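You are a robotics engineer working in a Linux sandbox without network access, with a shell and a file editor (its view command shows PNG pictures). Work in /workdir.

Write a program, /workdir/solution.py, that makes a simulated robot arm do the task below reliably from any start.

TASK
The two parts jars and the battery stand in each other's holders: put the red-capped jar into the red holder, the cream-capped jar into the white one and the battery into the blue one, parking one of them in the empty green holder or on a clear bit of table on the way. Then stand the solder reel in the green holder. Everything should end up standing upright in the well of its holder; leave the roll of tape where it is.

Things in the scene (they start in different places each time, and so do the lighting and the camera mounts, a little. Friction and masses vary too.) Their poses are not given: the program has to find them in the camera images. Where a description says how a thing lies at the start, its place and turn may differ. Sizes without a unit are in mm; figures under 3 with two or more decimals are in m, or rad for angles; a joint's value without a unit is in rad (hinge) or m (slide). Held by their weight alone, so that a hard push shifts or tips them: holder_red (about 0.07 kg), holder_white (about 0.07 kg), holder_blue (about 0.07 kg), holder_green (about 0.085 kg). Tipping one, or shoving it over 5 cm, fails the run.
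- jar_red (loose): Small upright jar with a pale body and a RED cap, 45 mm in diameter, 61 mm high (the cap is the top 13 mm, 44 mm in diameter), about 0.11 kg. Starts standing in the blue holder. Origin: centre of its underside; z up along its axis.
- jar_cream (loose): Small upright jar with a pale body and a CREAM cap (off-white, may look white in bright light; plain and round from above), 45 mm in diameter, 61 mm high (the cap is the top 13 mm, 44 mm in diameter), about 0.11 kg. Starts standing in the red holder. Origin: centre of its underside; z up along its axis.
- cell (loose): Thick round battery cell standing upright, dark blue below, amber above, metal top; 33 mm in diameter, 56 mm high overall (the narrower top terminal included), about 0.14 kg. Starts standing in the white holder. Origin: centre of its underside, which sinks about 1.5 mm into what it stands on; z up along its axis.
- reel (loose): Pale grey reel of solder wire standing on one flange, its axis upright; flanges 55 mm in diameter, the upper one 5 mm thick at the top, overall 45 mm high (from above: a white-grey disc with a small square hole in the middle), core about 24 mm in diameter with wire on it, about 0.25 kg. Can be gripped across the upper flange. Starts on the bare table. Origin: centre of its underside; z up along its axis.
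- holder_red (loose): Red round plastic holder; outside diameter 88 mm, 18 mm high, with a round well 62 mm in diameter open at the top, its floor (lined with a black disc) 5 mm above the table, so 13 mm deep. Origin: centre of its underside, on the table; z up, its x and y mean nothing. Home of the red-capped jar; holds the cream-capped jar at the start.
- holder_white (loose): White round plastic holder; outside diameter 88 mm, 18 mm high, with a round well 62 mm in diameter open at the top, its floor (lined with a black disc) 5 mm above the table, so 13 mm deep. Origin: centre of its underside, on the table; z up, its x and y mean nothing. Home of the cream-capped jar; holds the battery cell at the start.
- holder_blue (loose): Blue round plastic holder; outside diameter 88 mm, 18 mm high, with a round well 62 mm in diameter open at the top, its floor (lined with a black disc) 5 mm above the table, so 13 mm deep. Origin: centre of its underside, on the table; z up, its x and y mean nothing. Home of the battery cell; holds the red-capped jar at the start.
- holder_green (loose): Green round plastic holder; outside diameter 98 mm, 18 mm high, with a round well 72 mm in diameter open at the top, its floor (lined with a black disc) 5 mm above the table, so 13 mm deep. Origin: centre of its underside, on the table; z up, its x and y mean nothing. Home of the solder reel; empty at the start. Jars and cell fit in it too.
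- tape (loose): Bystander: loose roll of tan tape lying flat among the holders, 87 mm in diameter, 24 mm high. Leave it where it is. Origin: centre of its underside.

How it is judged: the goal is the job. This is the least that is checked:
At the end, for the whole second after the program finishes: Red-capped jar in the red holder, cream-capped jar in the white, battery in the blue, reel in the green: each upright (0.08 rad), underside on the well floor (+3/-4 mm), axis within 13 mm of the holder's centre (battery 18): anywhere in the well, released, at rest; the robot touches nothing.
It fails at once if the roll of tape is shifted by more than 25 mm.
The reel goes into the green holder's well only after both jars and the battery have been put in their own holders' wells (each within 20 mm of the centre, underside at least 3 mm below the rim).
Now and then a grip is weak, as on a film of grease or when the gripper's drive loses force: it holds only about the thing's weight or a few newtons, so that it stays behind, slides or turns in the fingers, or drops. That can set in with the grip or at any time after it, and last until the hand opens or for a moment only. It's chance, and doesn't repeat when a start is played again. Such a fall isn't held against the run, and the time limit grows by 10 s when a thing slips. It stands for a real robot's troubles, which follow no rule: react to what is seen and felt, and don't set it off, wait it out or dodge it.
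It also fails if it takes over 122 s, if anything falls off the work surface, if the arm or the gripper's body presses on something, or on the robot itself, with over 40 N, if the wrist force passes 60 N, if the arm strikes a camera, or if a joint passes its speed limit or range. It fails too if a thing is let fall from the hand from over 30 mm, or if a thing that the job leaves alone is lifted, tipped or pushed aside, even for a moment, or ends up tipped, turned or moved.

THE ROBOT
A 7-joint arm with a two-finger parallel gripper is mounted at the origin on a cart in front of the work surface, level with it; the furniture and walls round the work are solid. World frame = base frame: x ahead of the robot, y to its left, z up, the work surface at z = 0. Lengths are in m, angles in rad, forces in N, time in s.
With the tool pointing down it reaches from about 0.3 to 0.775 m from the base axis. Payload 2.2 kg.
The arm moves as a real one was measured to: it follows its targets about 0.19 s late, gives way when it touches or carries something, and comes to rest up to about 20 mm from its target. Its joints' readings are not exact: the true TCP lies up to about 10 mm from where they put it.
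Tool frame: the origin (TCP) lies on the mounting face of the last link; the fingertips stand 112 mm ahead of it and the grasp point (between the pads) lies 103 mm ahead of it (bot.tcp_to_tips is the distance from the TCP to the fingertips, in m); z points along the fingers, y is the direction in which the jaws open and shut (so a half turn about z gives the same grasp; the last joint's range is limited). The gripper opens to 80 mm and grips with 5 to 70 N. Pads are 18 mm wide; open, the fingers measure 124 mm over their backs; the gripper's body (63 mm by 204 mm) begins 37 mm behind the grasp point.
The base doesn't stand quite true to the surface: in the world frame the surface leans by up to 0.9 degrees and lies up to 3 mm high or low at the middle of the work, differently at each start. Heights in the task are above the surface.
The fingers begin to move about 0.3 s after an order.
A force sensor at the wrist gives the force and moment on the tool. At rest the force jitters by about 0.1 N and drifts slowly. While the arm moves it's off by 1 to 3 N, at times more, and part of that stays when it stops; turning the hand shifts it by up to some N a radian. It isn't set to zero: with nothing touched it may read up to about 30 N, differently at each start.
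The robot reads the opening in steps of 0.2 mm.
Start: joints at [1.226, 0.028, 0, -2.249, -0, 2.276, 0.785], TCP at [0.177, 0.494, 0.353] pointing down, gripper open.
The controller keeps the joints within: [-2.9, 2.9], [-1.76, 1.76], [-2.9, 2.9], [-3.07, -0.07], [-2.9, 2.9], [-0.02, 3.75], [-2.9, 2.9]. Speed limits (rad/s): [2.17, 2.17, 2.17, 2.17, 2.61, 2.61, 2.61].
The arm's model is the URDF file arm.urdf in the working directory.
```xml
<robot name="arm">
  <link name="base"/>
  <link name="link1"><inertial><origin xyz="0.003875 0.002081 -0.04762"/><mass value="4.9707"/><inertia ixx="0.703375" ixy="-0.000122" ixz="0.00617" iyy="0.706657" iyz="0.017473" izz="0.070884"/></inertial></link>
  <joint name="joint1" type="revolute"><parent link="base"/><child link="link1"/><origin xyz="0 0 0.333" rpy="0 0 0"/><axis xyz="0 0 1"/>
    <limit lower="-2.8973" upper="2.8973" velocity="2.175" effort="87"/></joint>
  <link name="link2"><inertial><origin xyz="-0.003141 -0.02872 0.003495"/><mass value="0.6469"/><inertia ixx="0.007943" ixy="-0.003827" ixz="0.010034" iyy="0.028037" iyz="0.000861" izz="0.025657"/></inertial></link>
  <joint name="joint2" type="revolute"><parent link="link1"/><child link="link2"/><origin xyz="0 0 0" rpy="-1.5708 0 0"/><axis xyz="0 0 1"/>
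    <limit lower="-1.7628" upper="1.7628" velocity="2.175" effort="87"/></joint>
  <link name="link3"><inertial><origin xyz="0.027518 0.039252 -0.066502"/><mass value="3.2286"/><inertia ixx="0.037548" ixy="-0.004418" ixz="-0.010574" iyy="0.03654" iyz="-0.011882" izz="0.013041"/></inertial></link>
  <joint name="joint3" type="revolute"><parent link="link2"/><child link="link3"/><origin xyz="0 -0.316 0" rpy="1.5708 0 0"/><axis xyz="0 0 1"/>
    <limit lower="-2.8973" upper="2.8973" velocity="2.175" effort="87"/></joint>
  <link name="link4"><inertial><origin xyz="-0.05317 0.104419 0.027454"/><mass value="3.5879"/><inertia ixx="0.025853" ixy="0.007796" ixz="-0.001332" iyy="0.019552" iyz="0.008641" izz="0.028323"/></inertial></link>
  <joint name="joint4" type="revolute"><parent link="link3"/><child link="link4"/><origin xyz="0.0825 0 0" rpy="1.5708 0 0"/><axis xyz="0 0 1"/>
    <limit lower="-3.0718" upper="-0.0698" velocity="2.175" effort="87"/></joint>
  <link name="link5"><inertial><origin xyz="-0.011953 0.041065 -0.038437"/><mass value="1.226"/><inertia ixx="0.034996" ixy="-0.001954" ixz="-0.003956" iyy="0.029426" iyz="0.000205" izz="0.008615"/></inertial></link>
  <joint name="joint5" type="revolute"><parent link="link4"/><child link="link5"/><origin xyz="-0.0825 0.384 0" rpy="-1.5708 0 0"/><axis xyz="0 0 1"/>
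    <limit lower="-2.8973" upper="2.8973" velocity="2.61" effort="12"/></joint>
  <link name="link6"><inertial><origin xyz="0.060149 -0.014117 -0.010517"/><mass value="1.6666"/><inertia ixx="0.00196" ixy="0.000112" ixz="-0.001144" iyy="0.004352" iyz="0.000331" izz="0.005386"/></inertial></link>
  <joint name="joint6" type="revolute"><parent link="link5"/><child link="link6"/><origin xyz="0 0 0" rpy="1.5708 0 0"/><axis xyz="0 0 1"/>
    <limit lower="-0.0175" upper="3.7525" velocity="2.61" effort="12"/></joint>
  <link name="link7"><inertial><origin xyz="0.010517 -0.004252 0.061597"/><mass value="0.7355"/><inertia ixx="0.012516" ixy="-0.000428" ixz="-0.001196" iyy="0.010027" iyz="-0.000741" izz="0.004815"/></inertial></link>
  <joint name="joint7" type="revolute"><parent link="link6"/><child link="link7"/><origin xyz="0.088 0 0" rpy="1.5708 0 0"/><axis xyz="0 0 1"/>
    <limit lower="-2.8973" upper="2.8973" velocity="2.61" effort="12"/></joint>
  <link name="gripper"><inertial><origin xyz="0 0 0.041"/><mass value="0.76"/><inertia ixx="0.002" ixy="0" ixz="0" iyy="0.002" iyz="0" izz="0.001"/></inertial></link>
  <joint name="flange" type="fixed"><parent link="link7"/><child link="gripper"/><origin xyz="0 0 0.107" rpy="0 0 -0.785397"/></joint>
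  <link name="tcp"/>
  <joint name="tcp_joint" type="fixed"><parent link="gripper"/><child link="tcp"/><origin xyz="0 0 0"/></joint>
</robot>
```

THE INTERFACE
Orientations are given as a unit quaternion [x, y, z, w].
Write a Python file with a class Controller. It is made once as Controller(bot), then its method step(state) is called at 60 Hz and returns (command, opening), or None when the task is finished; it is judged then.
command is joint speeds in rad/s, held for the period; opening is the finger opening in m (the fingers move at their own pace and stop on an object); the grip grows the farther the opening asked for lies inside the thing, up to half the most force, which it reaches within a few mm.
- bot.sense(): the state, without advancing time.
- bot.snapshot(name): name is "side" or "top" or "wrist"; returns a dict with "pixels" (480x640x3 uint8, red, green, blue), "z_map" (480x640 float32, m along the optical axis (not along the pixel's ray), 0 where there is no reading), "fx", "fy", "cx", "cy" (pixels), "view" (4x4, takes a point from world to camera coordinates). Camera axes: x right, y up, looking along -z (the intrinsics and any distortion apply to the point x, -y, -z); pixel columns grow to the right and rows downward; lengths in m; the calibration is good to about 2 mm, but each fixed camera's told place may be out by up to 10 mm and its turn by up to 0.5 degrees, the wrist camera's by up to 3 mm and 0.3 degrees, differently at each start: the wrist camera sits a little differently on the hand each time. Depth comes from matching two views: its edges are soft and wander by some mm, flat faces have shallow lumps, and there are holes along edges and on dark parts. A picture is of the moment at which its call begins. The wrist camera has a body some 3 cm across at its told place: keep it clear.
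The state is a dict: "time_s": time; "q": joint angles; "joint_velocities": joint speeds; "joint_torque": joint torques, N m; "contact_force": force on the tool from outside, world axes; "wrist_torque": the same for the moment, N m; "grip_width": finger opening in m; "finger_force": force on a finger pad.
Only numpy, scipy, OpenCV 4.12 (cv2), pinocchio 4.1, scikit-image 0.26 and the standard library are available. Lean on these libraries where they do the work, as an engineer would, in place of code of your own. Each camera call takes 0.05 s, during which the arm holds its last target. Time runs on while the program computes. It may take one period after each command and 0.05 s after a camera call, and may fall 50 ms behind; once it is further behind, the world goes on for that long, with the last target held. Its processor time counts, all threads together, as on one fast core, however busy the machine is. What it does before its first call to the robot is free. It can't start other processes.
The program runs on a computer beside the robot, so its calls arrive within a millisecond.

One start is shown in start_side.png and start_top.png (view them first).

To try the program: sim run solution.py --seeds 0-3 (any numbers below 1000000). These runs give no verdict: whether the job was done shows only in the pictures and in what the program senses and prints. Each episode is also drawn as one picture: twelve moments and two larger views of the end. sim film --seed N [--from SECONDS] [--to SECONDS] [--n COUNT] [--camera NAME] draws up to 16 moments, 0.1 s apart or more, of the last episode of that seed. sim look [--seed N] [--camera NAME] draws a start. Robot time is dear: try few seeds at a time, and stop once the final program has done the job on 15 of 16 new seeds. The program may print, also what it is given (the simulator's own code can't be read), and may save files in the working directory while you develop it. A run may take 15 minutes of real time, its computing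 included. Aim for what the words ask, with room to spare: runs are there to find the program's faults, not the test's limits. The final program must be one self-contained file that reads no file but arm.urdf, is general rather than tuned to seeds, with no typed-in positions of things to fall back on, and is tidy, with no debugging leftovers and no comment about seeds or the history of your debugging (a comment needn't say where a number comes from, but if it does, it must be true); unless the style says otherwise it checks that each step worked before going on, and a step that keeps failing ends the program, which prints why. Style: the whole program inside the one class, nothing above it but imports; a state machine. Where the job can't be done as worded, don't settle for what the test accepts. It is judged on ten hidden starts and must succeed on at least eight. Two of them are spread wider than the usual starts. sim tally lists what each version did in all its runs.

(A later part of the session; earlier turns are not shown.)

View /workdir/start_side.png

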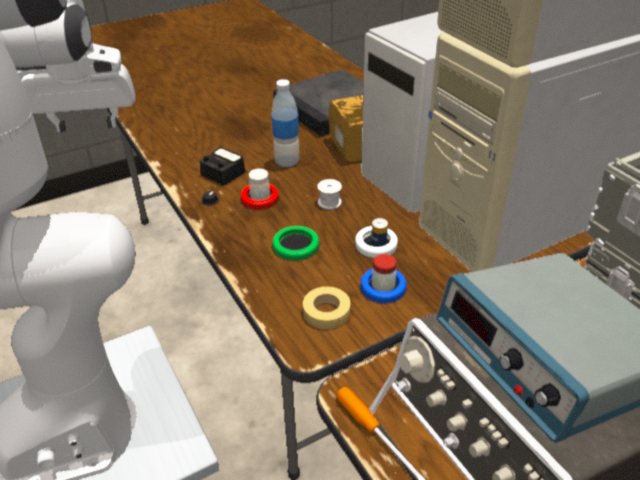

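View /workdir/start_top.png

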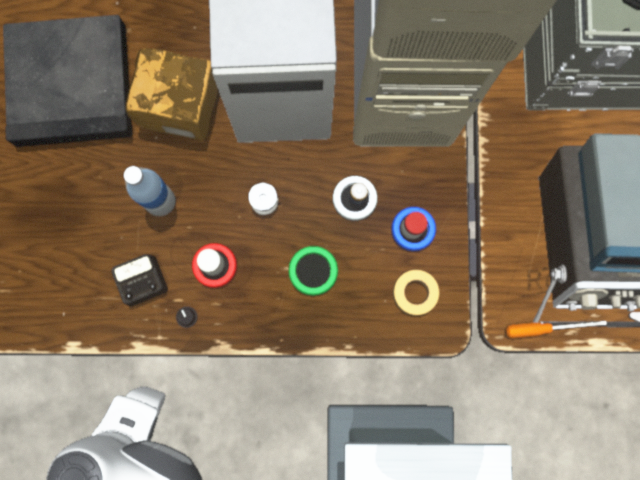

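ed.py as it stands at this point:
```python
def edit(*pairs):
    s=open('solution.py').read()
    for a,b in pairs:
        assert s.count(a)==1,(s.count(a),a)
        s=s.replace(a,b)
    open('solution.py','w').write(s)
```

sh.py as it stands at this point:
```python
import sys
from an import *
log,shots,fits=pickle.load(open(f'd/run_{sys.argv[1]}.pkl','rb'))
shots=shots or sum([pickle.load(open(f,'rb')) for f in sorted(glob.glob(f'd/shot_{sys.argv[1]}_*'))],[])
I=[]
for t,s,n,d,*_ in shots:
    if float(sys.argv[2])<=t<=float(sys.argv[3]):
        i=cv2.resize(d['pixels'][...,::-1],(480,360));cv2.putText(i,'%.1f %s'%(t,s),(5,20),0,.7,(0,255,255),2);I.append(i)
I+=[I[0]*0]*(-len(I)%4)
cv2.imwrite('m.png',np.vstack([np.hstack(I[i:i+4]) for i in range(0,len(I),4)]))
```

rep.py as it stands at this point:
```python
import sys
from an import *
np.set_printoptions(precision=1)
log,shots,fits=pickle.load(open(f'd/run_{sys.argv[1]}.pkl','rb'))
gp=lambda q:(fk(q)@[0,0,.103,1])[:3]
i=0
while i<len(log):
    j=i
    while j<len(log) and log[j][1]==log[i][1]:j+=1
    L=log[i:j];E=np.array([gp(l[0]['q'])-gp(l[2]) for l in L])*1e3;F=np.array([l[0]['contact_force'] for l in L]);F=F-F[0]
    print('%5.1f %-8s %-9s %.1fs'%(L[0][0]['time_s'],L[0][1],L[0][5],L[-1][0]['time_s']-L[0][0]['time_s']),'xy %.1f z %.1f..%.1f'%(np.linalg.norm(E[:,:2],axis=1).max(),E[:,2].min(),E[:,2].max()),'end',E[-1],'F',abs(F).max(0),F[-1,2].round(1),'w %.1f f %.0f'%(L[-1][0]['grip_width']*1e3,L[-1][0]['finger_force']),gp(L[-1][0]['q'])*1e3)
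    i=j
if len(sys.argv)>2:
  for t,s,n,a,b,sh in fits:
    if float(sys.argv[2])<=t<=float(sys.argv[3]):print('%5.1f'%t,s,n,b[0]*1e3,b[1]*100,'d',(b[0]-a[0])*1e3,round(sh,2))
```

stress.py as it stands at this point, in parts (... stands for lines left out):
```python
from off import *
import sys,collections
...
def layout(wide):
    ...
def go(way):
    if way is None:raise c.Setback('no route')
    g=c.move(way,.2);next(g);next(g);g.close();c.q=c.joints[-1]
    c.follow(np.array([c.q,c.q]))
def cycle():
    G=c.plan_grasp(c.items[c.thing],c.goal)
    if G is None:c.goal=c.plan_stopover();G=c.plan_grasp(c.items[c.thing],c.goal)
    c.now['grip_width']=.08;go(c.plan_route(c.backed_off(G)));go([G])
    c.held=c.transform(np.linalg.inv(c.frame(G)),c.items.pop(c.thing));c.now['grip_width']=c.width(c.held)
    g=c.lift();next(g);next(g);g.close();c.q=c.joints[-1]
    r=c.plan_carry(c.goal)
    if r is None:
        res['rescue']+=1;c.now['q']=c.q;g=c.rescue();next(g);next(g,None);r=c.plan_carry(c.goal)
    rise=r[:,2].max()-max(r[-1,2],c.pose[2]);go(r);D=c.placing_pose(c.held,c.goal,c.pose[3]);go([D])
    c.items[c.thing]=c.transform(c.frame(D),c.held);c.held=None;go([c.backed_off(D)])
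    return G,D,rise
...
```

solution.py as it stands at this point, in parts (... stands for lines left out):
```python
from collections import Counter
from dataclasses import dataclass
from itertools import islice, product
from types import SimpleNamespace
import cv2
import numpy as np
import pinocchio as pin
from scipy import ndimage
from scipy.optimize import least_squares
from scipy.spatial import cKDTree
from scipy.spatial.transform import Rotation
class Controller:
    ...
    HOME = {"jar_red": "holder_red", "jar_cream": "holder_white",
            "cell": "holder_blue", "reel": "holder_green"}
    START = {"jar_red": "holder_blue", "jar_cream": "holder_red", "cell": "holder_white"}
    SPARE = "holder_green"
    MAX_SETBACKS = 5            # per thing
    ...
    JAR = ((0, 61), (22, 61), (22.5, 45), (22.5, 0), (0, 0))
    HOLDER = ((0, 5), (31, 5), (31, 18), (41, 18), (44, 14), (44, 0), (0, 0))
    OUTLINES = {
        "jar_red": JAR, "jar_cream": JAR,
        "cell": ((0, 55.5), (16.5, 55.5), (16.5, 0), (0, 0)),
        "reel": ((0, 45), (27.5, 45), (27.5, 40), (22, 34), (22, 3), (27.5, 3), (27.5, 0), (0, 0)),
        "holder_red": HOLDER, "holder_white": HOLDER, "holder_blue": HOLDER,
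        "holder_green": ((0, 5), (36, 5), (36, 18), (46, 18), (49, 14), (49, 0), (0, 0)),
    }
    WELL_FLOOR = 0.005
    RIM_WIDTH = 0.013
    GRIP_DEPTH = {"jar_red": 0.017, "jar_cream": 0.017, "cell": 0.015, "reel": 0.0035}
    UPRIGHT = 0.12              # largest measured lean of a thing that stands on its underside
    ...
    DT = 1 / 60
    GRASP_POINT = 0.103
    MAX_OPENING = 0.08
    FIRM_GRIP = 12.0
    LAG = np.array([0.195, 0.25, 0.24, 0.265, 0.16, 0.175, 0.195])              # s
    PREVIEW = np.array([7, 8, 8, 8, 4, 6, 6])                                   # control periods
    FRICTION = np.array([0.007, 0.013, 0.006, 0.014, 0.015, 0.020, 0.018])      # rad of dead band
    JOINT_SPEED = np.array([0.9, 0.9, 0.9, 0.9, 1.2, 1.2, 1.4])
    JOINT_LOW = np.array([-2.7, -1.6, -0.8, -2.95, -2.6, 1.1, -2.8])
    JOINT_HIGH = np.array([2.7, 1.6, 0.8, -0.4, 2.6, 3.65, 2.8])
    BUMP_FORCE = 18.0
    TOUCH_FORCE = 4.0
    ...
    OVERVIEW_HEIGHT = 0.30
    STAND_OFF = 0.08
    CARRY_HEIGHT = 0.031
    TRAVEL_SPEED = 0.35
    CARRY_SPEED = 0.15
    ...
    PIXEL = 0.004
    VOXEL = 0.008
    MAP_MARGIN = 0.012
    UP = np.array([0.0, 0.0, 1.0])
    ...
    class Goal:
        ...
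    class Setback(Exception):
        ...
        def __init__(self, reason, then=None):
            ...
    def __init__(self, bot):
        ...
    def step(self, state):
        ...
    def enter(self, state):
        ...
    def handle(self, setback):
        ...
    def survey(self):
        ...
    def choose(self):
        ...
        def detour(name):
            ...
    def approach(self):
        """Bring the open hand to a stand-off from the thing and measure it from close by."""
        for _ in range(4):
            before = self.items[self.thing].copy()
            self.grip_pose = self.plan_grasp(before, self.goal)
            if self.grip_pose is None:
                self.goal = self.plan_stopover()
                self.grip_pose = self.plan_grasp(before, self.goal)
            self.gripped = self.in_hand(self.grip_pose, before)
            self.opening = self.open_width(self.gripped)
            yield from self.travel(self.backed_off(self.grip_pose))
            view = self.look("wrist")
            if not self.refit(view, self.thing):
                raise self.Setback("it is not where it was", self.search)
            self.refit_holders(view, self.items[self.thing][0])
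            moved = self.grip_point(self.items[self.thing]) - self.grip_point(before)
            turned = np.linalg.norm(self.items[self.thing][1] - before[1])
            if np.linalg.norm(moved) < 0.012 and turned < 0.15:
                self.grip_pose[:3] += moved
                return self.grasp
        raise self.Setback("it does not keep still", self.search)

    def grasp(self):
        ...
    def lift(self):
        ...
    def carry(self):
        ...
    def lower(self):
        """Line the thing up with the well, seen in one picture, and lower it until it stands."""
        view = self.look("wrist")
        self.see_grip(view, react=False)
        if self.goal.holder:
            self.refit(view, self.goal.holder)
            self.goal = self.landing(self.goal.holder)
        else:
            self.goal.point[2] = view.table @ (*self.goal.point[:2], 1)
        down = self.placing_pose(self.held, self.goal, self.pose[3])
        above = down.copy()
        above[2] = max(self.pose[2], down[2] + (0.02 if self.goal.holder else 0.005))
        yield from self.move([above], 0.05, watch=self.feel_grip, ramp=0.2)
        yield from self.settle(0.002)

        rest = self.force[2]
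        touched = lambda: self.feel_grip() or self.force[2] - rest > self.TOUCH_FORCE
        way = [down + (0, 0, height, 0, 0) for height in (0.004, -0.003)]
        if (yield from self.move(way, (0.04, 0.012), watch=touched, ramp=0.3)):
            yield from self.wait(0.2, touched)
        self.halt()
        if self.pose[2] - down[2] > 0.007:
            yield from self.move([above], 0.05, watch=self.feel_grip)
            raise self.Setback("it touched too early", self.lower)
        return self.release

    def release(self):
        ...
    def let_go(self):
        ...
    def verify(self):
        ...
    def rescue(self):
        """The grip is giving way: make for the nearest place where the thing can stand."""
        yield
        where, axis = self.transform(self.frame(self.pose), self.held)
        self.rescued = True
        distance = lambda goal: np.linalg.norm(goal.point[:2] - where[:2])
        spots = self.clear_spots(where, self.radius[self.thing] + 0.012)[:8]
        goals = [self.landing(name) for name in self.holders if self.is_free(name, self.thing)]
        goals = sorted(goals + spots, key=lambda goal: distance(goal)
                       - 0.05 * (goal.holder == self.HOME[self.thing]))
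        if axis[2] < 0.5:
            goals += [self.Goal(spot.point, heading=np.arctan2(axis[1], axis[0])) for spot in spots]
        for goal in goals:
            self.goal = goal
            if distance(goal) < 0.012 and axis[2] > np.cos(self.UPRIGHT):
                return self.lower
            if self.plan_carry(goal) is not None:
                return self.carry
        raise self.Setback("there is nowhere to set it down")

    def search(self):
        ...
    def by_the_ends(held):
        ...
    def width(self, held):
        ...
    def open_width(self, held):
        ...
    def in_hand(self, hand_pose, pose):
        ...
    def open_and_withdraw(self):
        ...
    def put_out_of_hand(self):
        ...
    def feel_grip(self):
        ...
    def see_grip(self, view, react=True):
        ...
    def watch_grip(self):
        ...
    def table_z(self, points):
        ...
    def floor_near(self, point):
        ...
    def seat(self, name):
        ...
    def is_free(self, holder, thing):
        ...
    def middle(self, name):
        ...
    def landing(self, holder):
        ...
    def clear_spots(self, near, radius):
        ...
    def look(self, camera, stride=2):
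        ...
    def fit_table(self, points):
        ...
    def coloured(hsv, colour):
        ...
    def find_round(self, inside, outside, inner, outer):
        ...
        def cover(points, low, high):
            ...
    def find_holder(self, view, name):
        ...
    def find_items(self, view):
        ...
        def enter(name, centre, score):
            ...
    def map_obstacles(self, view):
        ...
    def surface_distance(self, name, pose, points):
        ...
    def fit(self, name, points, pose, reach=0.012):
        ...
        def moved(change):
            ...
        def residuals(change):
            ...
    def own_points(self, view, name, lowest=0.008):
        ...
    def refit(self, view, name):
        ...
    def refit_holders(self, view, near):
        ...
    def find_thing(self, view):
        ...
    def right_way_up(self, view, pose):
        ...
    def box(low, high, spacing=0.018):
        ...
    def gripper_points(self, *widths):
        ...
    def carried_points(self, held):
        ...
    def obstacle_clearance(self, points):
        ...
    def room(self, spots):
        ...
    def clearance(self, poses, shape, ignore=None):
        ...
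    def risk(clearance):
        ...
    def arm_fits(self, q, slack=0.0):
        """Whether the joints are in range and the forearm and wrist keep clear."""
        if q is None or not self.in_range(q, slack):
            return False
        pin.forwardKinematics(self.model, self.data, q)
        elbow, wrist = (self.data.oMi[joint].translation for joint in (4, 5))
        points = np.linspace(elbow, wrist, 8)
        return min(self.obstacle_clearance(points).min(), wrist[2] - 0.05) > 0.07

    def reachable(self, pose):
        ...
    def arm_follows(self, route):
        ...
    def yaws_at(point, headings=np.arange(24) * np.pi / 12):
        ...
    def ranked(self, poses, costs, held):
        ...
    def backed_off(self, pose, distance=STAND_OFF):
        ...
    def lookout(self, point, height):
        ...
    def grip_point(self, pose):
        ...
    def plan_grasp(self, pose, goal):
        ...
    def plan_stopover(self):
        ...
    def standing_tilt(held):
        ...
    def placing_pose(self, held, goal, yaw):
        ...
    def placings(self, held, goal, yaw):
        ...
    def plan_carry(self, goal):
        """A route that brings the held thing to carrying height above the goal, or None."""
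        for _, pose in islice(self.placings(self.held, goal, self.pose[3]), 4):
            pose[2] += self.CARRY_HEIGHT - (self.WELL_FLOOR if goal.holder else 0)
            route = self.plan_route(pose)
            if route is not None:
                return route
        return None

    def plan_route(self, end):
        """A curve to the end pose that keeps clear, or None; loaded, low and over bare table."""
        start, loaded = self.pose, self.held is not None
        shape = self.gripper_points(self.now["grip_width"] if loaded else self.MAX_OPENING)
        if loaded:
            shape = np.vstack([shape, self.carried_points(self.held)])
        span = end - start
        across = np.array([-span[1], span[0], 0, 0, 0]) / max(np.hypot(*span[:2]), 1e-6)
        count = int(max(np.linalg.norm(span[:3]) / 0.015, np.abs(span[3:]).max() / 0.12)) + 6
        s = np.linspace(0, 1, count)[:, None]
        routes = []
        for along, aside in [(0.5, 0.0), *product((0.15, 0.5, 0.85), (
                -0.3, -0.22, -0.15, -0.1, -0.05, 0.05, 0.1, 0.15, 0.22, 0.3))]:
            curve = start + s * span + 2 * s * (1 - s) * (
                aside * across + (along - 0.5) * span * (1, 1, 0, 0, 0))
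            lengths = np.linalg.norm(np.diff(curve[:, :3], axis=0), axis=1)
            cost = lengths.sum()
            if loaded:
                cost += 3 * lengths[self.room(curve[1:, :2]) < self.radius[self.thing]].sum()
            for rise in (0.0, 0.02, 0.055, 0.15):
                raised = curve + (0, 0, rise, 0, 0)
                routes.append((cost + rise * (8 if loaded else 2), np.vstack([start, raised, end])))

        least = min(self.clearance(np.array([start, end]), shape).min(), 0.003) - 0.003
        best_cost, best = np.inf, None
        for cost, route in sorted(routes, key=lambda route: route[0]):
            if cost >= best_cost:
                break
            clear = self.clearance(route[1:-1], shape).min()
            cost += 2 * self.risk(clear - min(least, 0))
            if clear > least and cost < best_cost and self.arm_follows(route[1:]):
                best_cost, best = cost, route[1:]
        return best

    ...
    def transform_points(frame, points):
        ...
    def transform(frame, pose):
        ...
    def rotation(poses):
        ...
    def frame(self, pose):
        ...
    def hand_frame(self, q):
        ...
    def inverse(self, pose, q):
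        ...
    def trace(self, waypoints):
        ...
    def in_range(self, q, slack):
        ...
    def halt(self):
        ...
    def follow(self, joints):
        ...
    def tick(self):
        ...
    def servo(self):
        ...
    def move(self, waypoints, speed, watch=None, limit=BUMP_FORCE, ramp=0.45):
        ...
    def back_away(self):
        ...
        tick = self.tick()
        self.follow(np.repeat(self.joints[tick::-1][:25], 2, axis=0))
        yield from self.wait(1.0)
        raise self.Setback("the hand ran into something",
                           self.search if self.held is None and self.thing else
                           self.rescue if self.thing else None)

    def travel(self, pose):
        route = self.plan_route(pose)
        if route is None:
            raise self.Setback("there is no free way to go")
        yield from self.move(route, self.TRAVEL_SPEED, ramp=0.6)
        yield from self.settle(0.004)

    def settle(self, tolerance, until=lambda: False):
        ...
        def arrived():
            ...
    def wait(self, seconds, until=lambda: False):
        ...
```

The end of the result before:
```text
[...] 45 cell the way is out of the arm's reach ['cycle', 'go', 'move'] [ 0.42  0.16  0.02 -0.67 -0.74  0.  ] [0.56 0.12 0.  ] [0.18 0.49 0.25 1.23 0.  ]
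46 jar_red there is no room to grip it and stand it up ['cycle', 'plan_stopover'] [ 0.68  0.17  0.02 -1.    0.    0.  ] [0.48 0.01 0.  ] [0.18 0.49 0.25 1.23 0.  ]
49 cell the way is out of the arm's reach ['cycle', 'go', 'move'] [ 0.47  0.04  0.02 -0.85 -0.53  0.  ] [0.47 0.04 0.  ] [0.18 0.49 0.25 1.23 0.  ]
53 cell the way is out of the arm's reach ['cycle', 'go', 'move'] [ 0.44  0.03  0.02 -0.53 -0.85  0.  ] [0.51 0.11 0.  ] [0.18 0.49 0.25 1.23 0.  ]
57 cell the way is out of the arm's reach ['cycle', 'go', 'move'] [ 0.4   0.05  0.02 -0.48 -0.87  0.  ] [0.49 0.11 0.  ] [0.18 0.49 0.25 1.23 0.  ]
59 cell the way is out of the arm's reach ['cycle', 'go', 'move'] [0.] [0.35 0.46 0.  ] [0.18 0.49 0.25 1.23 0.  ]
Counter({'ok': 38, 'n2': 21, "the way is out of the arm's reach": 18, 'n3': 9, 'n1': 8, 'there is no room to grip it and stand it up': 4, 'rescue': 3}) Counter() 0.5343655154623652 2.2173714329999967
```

```bash
cd /workdir; python - <<'E'
from ed import edit
edit(("def plan_route(self, end):","def plan_route(self, end, onward=()):"),
('''loaded, low and over bare table."""''','''loaded, low and over bare table.

        The arm must also be able to go on from there through the `onward` poses.
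        """'''),
("self.arm_follows(route[1:]):","self.arm_follows([*route[1:], *onward]):"),
("""            pose[2] += self.CARRY_HEIGHT - (self.WELL_FLOOR if goal.holder else 0)
            route = self.plan_route(pose)
""","""            above = pose.copy()
            above[2] += self.CARRY_HEIGHT - (self.WELL_FLOOR if goal.holder else 0)
            route = self.plan_route(above, (pose, self.backed_off(pose)))
"""),
("""    def travel(self, pose):
        route = self.plan_route(pose)""","""    def travel(self, pose, onward=()):
        route = self.plan_route(pose, onward)"""),
("self.travel(self.backed_off(self.grip_pose))","self.travel(self.backed_off(self.grip_pose), [self.grip_pose])"))
s=open('stress.py').read()
s=s.replace("c.follow(np.array([c.q,c.q]))","c.follow(np.array([c.q,c.q]));c.started=-99").replace("c.halt()","c.halt();c.started=-99").replace("g.close();c.q=c.joints[-1]\n    r=","g.close();c.q=c.joints[-1];c.started=-99\n    r=").replace("c.plan_route(c.backed_off(G))","c.plan_route(c.backed_off(G),[G])").replace("c.now['q']=c.q;g=c.rescue()","g=c.rescue()")
open('stress.py','w').write(s)
E
export OMP_NUM_THREADS=1; python stress.py wide 1 80 > w.txt 2>&1 & python stress.py touch 0 60 > t.txt 2>&1 & python stress.py lying 0 80 > l.txt 2>&1; wait; cat w.txt l.txt t.txt
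```

```text
Counter({'tilt0.0': 365, 'ok': 80, 'tilt0.2': 29, 'tilt0.4': 5, 'tilt0.6': 1}) Counter({np.float64(0.0): 396, np.float64(0.02): 4}) 0.07817060885499993 0.3197594129999999
6 jar_red there is no room to grip it and stand it up ['cycle', 'plan_stopover'] [ 0.62  0.09  0.02  0.97 -0.23  0.  ] [0.43 0.32 0.  ] [0.46 0.22 0.3  3.14 0.  ]
34 jar_red no route ['cycle', 'go'] [ 0.56  0.18  0.02 -0.79 -0.62  0.  ] [0.61 0.3  0.  ] [0.5  0.23 0.3  3.14 0.  ]
41 cell there is no room to grip it and stand it up ['cycle', 'plan_stopover'] [ 0.67  0.29  0.02 -0.53  0.85  0.  ] [0.52 0.18 0.  ] [0.52 0.27 0.3  3.14 0.  ]
61 cell there is no room to grip it and stand it up ['cycle', 'plan_stopover'] [ 0.51  0.22  0.02 -0.91 -0.42  0.  ] [0.5 0.1 0. ] [0.49 0.21 0.3  3.14 0.  ]
65 cell no route ['cycle', 'go'] [ 0.41  0.28  0.02 -0.47 -0.88 -0.  ] [0.51 0.33 0.  ] [ 0.39  0.25  0.1   4.22 -0.15]
66 jar_red there is no room to grip it and stand it up ['cycle', 'plan_stopover'] [ 0.68  0.23  0.02 -0.93  0.37  0.  ] [0.58 0.2  0.  ] [0.49 0.21 0.3  3.14 0.  ]
76 jar_red there is no room to grip it and stand it up ['cycle', 'plan_stopover'] [ 0.66  0.39  0.02 -0.84  0.53  0.  ] [0.41 0.06 0.  ] [0.46 0.23 0.3  3.14 0.  ]
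Counter({'ok': 73, 'n2': 49, 'n1': 16, 'n3': 8, 'there is no room to grip it and stand it up': 5, 'no route': 2, 'rescue': 1}) Counter() 0.6444332107553957 3.364498534000006
3 cell there is no room to grip it and stand it up ['cycle', 'plan_stopover'] [ 0.62  0.4   0.02 -0.99  0.15  0.  ] [0.44 0.29 0.  ] [0.5  0.28 0.3  3.14 0.  ]
21 cell there is no room to grip it and stand it up ['cycle', 'plan_stopover'] [ 0.61  0.1   0.02  0.79 -0.62  0.  ] [0.48 0.32 0.  ] [0.48 0.3  0.3  3.14 0.  ]
32 jar_red there is no room to grip it and stand it up ['cycle', 'plan_stopover'] [ 0.68  0.23  0.02 -0.93  0.37  0.  ] [0.58 0.2  0.  ] [0.49 0.21 0.3  3.14 0.  ]
46 jar_red there is no room to grip it and stand it up ['cycle', 'plan_stopover'] [ 0.68  0.17  0.02 -1.    0.    0.  ] [0.48 0.01 0.  ] [0.49 0.18 0.3  3.14 0.  ]
Counter({'ok': 56, 'n2': 34, 'n3': 13, 'n1': 9, 'there is no room to grip it and stand it up': 4}) Counter() 0.49685344285344807 2.108803170999991
```

```bash
cd /workdir; python - <<'E'
from ed import edit
edit(("""            raise self.Setback("there is no free way to go")""","""            raise self.Setback("there is no free way to go",
                               self.search if self.state == self.approach else None)"""))
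E
cat > fault.py <<'E'
Dev=Controller
class Controller(Dev):
    LAY='jar_cream';DROP='none'
    laid=0;dropped=0
    def approach(s):
        if s.thing==s.LAY and not s.laid:
            s.laid=1;P=s.items[s.thing]
            s.goal=sorted(s.clear_spots(P[0],.04),key=lambda g:-s.room(g.point[None,:2])[0]+.2*abs(g.point[0]-.52))[0]
        return (yield from super().approach())
    def lower(s):
        if s.laid==1:
            s.laid=2;yield from s.move([s.pose+(0,0,-.017,0,-.85)],.05);yield from s.wait(.3);return s.release
        return (yield from super().lower())
    def find_thing(s,v):
        r=super().find_thing(v);print('found',r,s.items[s.thing].ravel()*100);return r
    def watch_grip(s):
        if s.thing in s.DROP and not s.dropped and s.tick()>.4*len(s.joints):s.dropped=s.now['time_s'];s.keep=s.opening;s.opening=s.closed_width+.002
        if s.dropped>0 and s.now['time_s']>s.dropped+.25:s.opening=s.keep;s.dropped=-1
        if s.dropped<=0:super().watch_grip()
E
rm d/shot_*; python mkdev.py fault.py; sim run dev.py --seeds 14; sed -i "s/LAY='jar_cream';DROP='none'/LAY='none';DROP='cell'/" fault.py;  python mkdev.py fault.py; sim run dev.py --seeds 13; python sh.py 71547 8 60
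```

View /workdir/m.png

```text
seed 14: stopped at 13.47 s: the arm or the gripper's body pressed on something with over 40 N (arm wrist2 on pale_case_c1) (13.47 s, 0.57 s of it while the program computed)
  peaks (forces smoothed over 0.04 s; joint_speed as a share of its limit): {'wrist_N': 3.37, 'joint_speed': 0.54}
seed 14 drawn, picture: /workdir/pics/film_15_14.png
1 run
seed 13: ran (83.41 s, 2.79 s of it while the program computed)
  peaks (forces smoothed over 0.04 s; joint_speed as a share of its limit): {'wrist_N': 3.29, 'joint_speed': 0.55}
  printed:
    31.3 s, carry (cell): the grip is giving way (slid 1 mm, turned 0.03 rad, 6 N)
    31.7 s, lower (cell): it left the fingers
    found True [ 51.7  14.3   2.1  32.1 -94.7  -0.3]
    Done after 81.8 s: everything stands in its holder.
    tag 28453 shots 64
    jar_red holder_red [0.4 0.5 4.6] 0.006
    jar_cream holder_white [0.9 0.6 4.6] 0.017
    cell holder_blue [-1.1  1.8  5.2] 0.019
    reel holder_green [0.  0.2 5. ] 0.009
seed 13 drawn, picture: /workdir/pics/film_16_13.png
1 run
Traceback (most recent call last):
  File "/workdir/sh.py", line 3, in <module>
    log,shots,fits=pickle.load(open(f'd/run_{sys.argv[1]}.pkl','rb'))
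                               ~~~~^^^^^^^^^^^^^^^^^^^^^^^^^^^^^^^^^
FileNotFoundError: [Errno 2] No such file or directory: 'd/run_71547.pkl'
```

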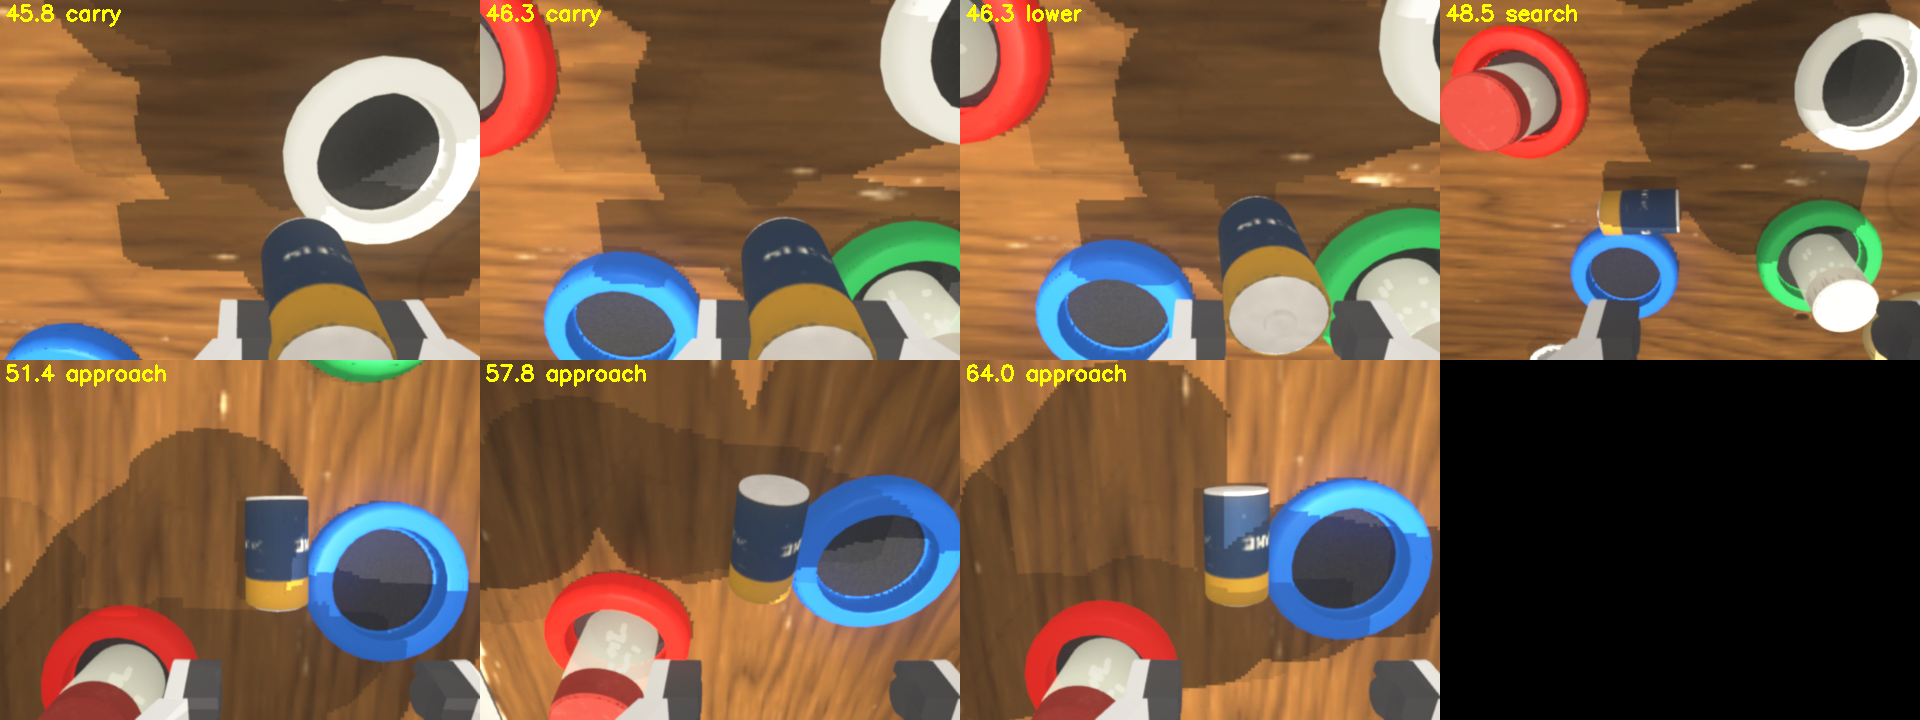

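```bash
cd /workdir; python sh.py 28453 31 61; python rep.py 28453 | sed -n 20,48p
```

View /workdir/pics/film_15_14.png

View /workdir/m.png

```text
 26.8 grasp    cell      2.0s xy 4.6 z -4.2..2.2 end [ 1.   0.4 -0.2] F [0.9 1.4 2. ] 0.8 w 32.4 f 35 [421.3 307.6  50.4]
 28.9 lift     cell      0.9s xy 1.3 z -3.7..1.0 end [-0.1 -0.   1. ] F [0.7 1.3 3.8] -1.7 w 32.4 f 35 [420.2 307.3  77.7]
 29.8 carry    cell      1.4s xy 1.9 z -1.6..1.1 end [ 0.8 -1.8  0.6] F [1.2 1.4 1.1] -0.7 w 32.4 f 35 [452.2 170.1  76.8]
 31.3 rescue   cell      0.0s xy 0.0 z 0.0..0.0 end [0. 0. 0.] F [0. 0. 0.] 0.0 w 32.7 f 6 [456.2 160.8  77.1]
 31.4 lower    cell      0.4s xy 5.5 z -0.4..2.0 end [-1.5  0.7 -0.4] F [1.2 1.8 0.8] -0.4 w 26.7 f 0 [460.6 148.8  77.4]
 31.7 search   cell      2.2s xy 3.1 z -4.3..1.9 end [-2.7 -1.4 -0.2] F [1.1 0.7 1.9] 0.0 w 75.0 f 0 [427.5 139.7 179.8]
 34.0 choose   cell      0.0s xy 2.8 z 0.0..0.0 end [-2.5 -1.4  0. ] F [0. 0. 0.] 0.0 w 78.8 f 0 [427.7 139.8 180. ]
 34.1 approach cell      2.1s xy 3.3 z -4.4..5.7 end [ 0.7  0.4 -1.4] F [2.6 1.5 3.3] 0.1 w 79.9 f 0 [526.9 117.  107.4]
 36.3 grasp    cell      2.0s xy 3.7 z -3.1..1.2 end [0.9 0.3 0. ] F [1.4 0.9 1. ] 0.3 w 53.7 f 35 [526.1 115.7  28. ]
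 38.3 lift     cell      0.9s xy 1.7 z -4.8..0.4 end [-1.  -0.2  0.4] F [1.4 1.  2.6] -1.3 w 53.7 f 35 [524.2 115.3  59.1]
 39.3 carry    cell      3.1s xy 4.1 z -3.8..2.2 end [ 3.1 -0.1  0.8] F [2.7 2.2 1.7] 0.5 w 53.7 f 35 [501.  422.1  62.3]
 42.5 lower    cell      2.2s xy 2.4 z -1.7..2.9 end [-0.2 -0.6  2.9] F [1.2 1.  4.7] 4.3 w 53.7 f 35 [497.7 421.6  30.7]
 44.7 release  cell      1.6s xy 6.6 z -1.3..2.6 end [-0.2 -0.3 -1.3] F [2.1 1.6 3.6] -2.8 w 79.9 f 0 [497.5 421.5 109.5]
 46.3 verify   cell      0.0s xy 0.3 z -1.2..-1.2 end [-0.2 -0.3 -1.2] F [0. 0. 0.] 0.0 w 79.9 f 0 [497.5 421.5 109.6]
 46.4 choose   cell      0.0s xy 0.3 z -1.0..-1.0 end [-0.1 -0.2 -1. ] F [0. 0. 0.] 0.0 w 79.9 f 0 [497.5 421.5 109.8]
 46.4 approach cell      2.4s xy 19.0 z -8.5..2.9 end [ 2.8 -0.4  2.9] F [2.1 2.9 1.5] -0.9 w 61.0 f 0 [457.9 385.5  91. ]
 48.9 grasp    cell      2.0s xy 4.5 z -2.3..4.8 end [ 0.9  0.4 -0.2] F [1.1 1.4 2. ] 0.5 w 32.4 f 35 [484.2 417.8  23.5]
 50.9 lift     cell      0.9s xy 1.5 z -4.0..-0.2 end [-0.9 -0.9 -0.9] F [1.2 1.  3.4] -2.2 w 32.4 f 35 [482.4 416.5  52.5]
 51.9 carry    cell      3.3s xy 11.3 z -5.1..7.8 end [ 1.   2.4 -0. ] F [2.5 2.8 2.5] -2.0 w 32.4 f 35 [579.6 141.8  74.2]
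 55.2 lower    cell      2.5s xy 3.0 z -1.3..3.1 end [-0.2  0.6  3.1] F [0.9 1.1 5.4] 4.8 w 32.4 f 35 [573.4 134.5  42.9]
 57.7 release  cell      1.6s xy 8.8 z -0.0..1.8 end [-0.9  0.7  0.5] F [2.6 1.8 3.3] -2.4 w 61.0 f 0 [584.8  68.3  85.8]
 59.3 verify   cell      0.0s xy 1.3 z 0.5..0.5 end [-1.   0.8  0.5] F [0. 0. 0.] 0.0 w 61.0 f 0 [584.7  68.4  85.8]
 59.4 choose   cell      0.0s xy 2.0 z -0.0..-0.0 end [-1.3  1.4 -0. ] F [0. 0. 0.] 0.0 w 61.0 f 0 [584.4  69.   85.3]
 59.4 approach jar_cream 1.9s xy 10.9 z -5.9..8.6 end [-2.2 -3.1 -1.9] F [3.2 4.1 5.5] 2.5 w 73.0 f 0 [559.  289.6 131.2]
 61.4 grasp    jar_cream 2.0s xy 6.2 z -6.2..1.6 end [0.8 0.5 0.3] F [1.8 1.3 1.3] -0.2 w 44.2 f 35 [562.9 291.   53.4]
 63.4 lift     jar_cream 0.9s xy 2.1 z -3.3..0.6 end [0.1 0.1 0.6] F [1.4 0.9 2.1] -0.7 w 44.2 f 35 [562.2 290.6  80.7]
 64.4 carry    jar_cream 2.0s xy 4.3 z -3.9..3.0 end [-3.  -0.9 -0.1] F [2.1 2.6 1.4] -0.1 w 44.2 f 35 [418.6 304.8  80.5]
 66.5 lower    jar_cream 2.1s xy 2.8 z -2.1..2.4 end [ 0.4 -0.2  2.3] F [1.  1.5 4.3] 3.6 w 44.2 f 35 [422.3 303.2  54.1]
 68.6 release  jar_cream 1.6s xy 5.5 z -2.1..1.4 end [-0.4 -0.  -0.4] F [1.6 2.1 3.9] -2.3 w 73.0 f 0 [421.6 304.5 133.7]
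```

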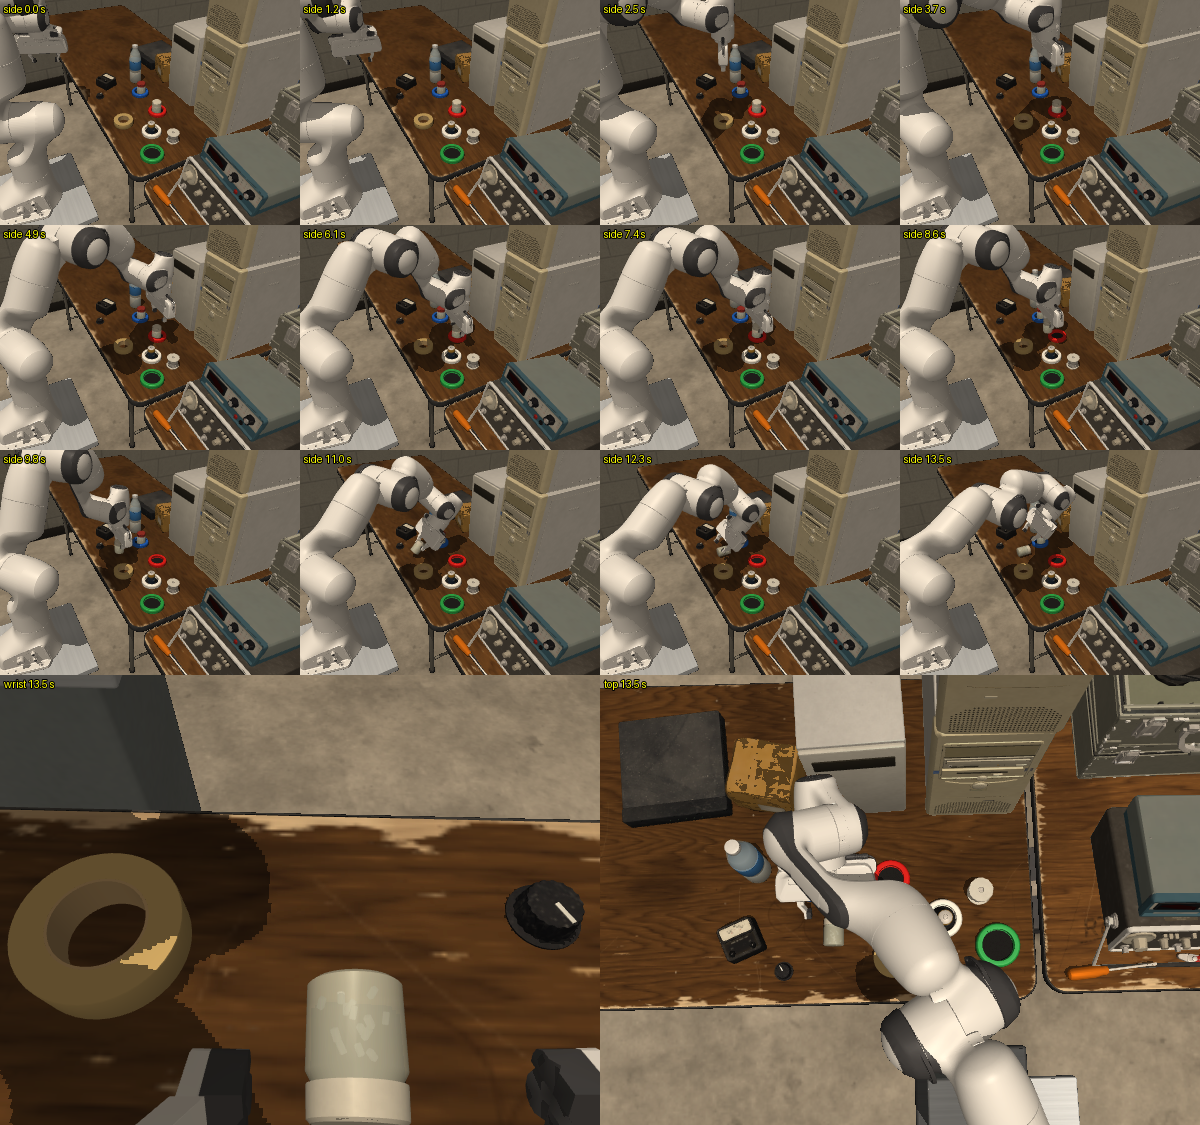

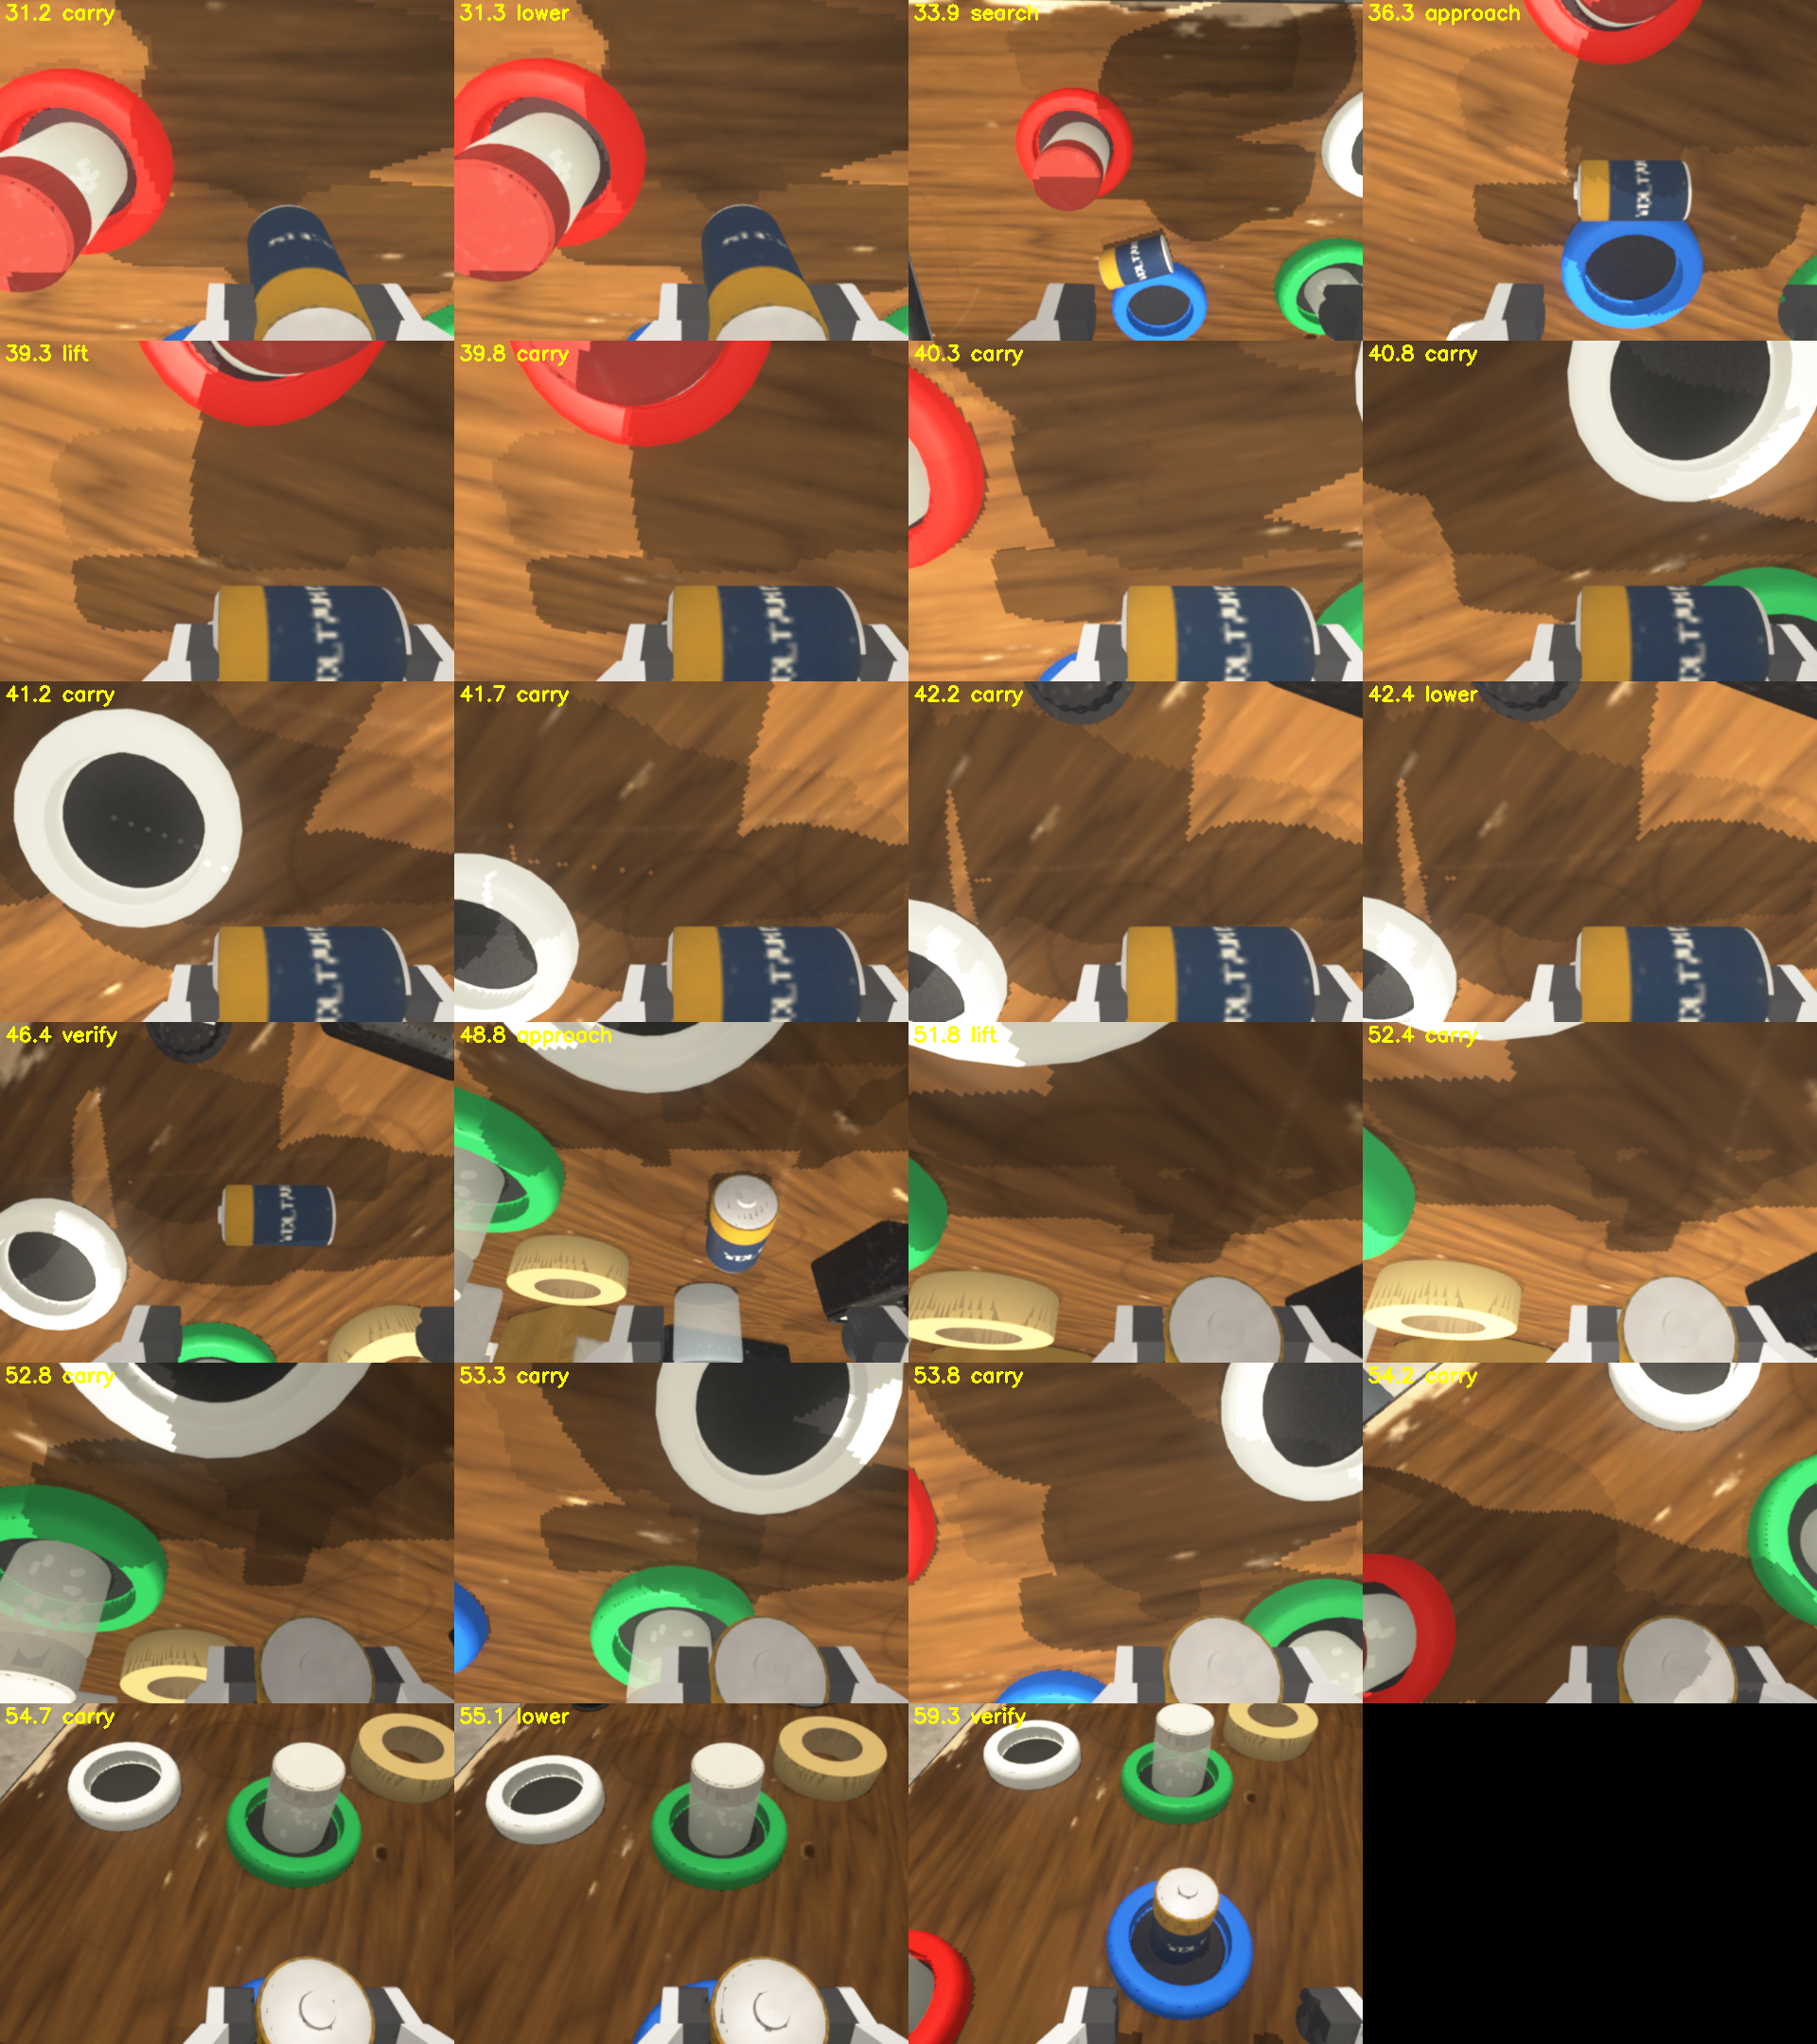

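```bash
cd /workdir; python - <<'E'
from ed import edit
edit(("""        above = down.copy()
""","""        if abs(down[4] - self.pose[4]) > 0.15:
            raise self.Setback("it has turned in the fingers", self.carry)
        above = down.copy()
"""),
("""            if distance(goal) < 0.012 and axis[2] > np.cos(self.UPRIGHT):
                return self.lower
            if self.plan_carry(goal) is not None:
                return self.carry
""","""            route = self.plan_carry(goal)
            if route is not None:
                there = distance(goal) < 0.012 and np.abs(route[-1] - self.pose)[3:].max() < 0.1
                return self.lower if there else self.carry
"""),
("""        elbow, wrist = (self.data.oMi[joint].translation for joint in (4, 5))
        points = np.linspace(elbow, wrist, 8)
        return min(self.obstacle_clearance(points).min(), wrist[2] - 0.05) > 0.07
""","""        elbow, wrist = self.data.oMi[4], self.data.oMi[5]
        bulge = self.transform_points(wrist.homogeneous, np.array([(0, 0.07, 0), (0, 0.06, -0.08)]))
        points = np.vstack([np.linspace(elbow.translation, wrist.translation, 8), bulge])
        return min(self.obstacle_clearance(points).min(), points[:, 2].min() - 0.06) > 0.06
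"""))
E
sim film --seed 13 --from 31.2 --to 32.7 --n 16 --camera wrist; export OMP_NUM_THREADS=1; python stress.py wide 1 80 > w.txt 2>&1 & python stress.py lying 0 80 > l.txt 2>&1; wait; cat w.txt; tail -1 l.txt; ls -t pics | head -1; cp pics/$(ls -t pics | head -1) m.png
```

View /workdir/m.png

```text
picture: /workdir/pics/part_0_13.png
Counter({'tilt0.0': 365, 'ok': 80, 'tilt0.2': 29, 'tilt0.4': 5, 'tilt0.6': 1}) Counter({np.float64(0.0): 396, np.float64(0.02): 4}) 0.0798483734325001 0.32156614400000194
Counter({'ok': 73, 'n2': 49, 'n1': 16, 'n3': 8, 'there is no room to grip it and stand it up': 5, 'no route': 2, 'rescue': 1}) Counter() 0.6496047503093522 3.7540732829999968
part_0_13.png
```

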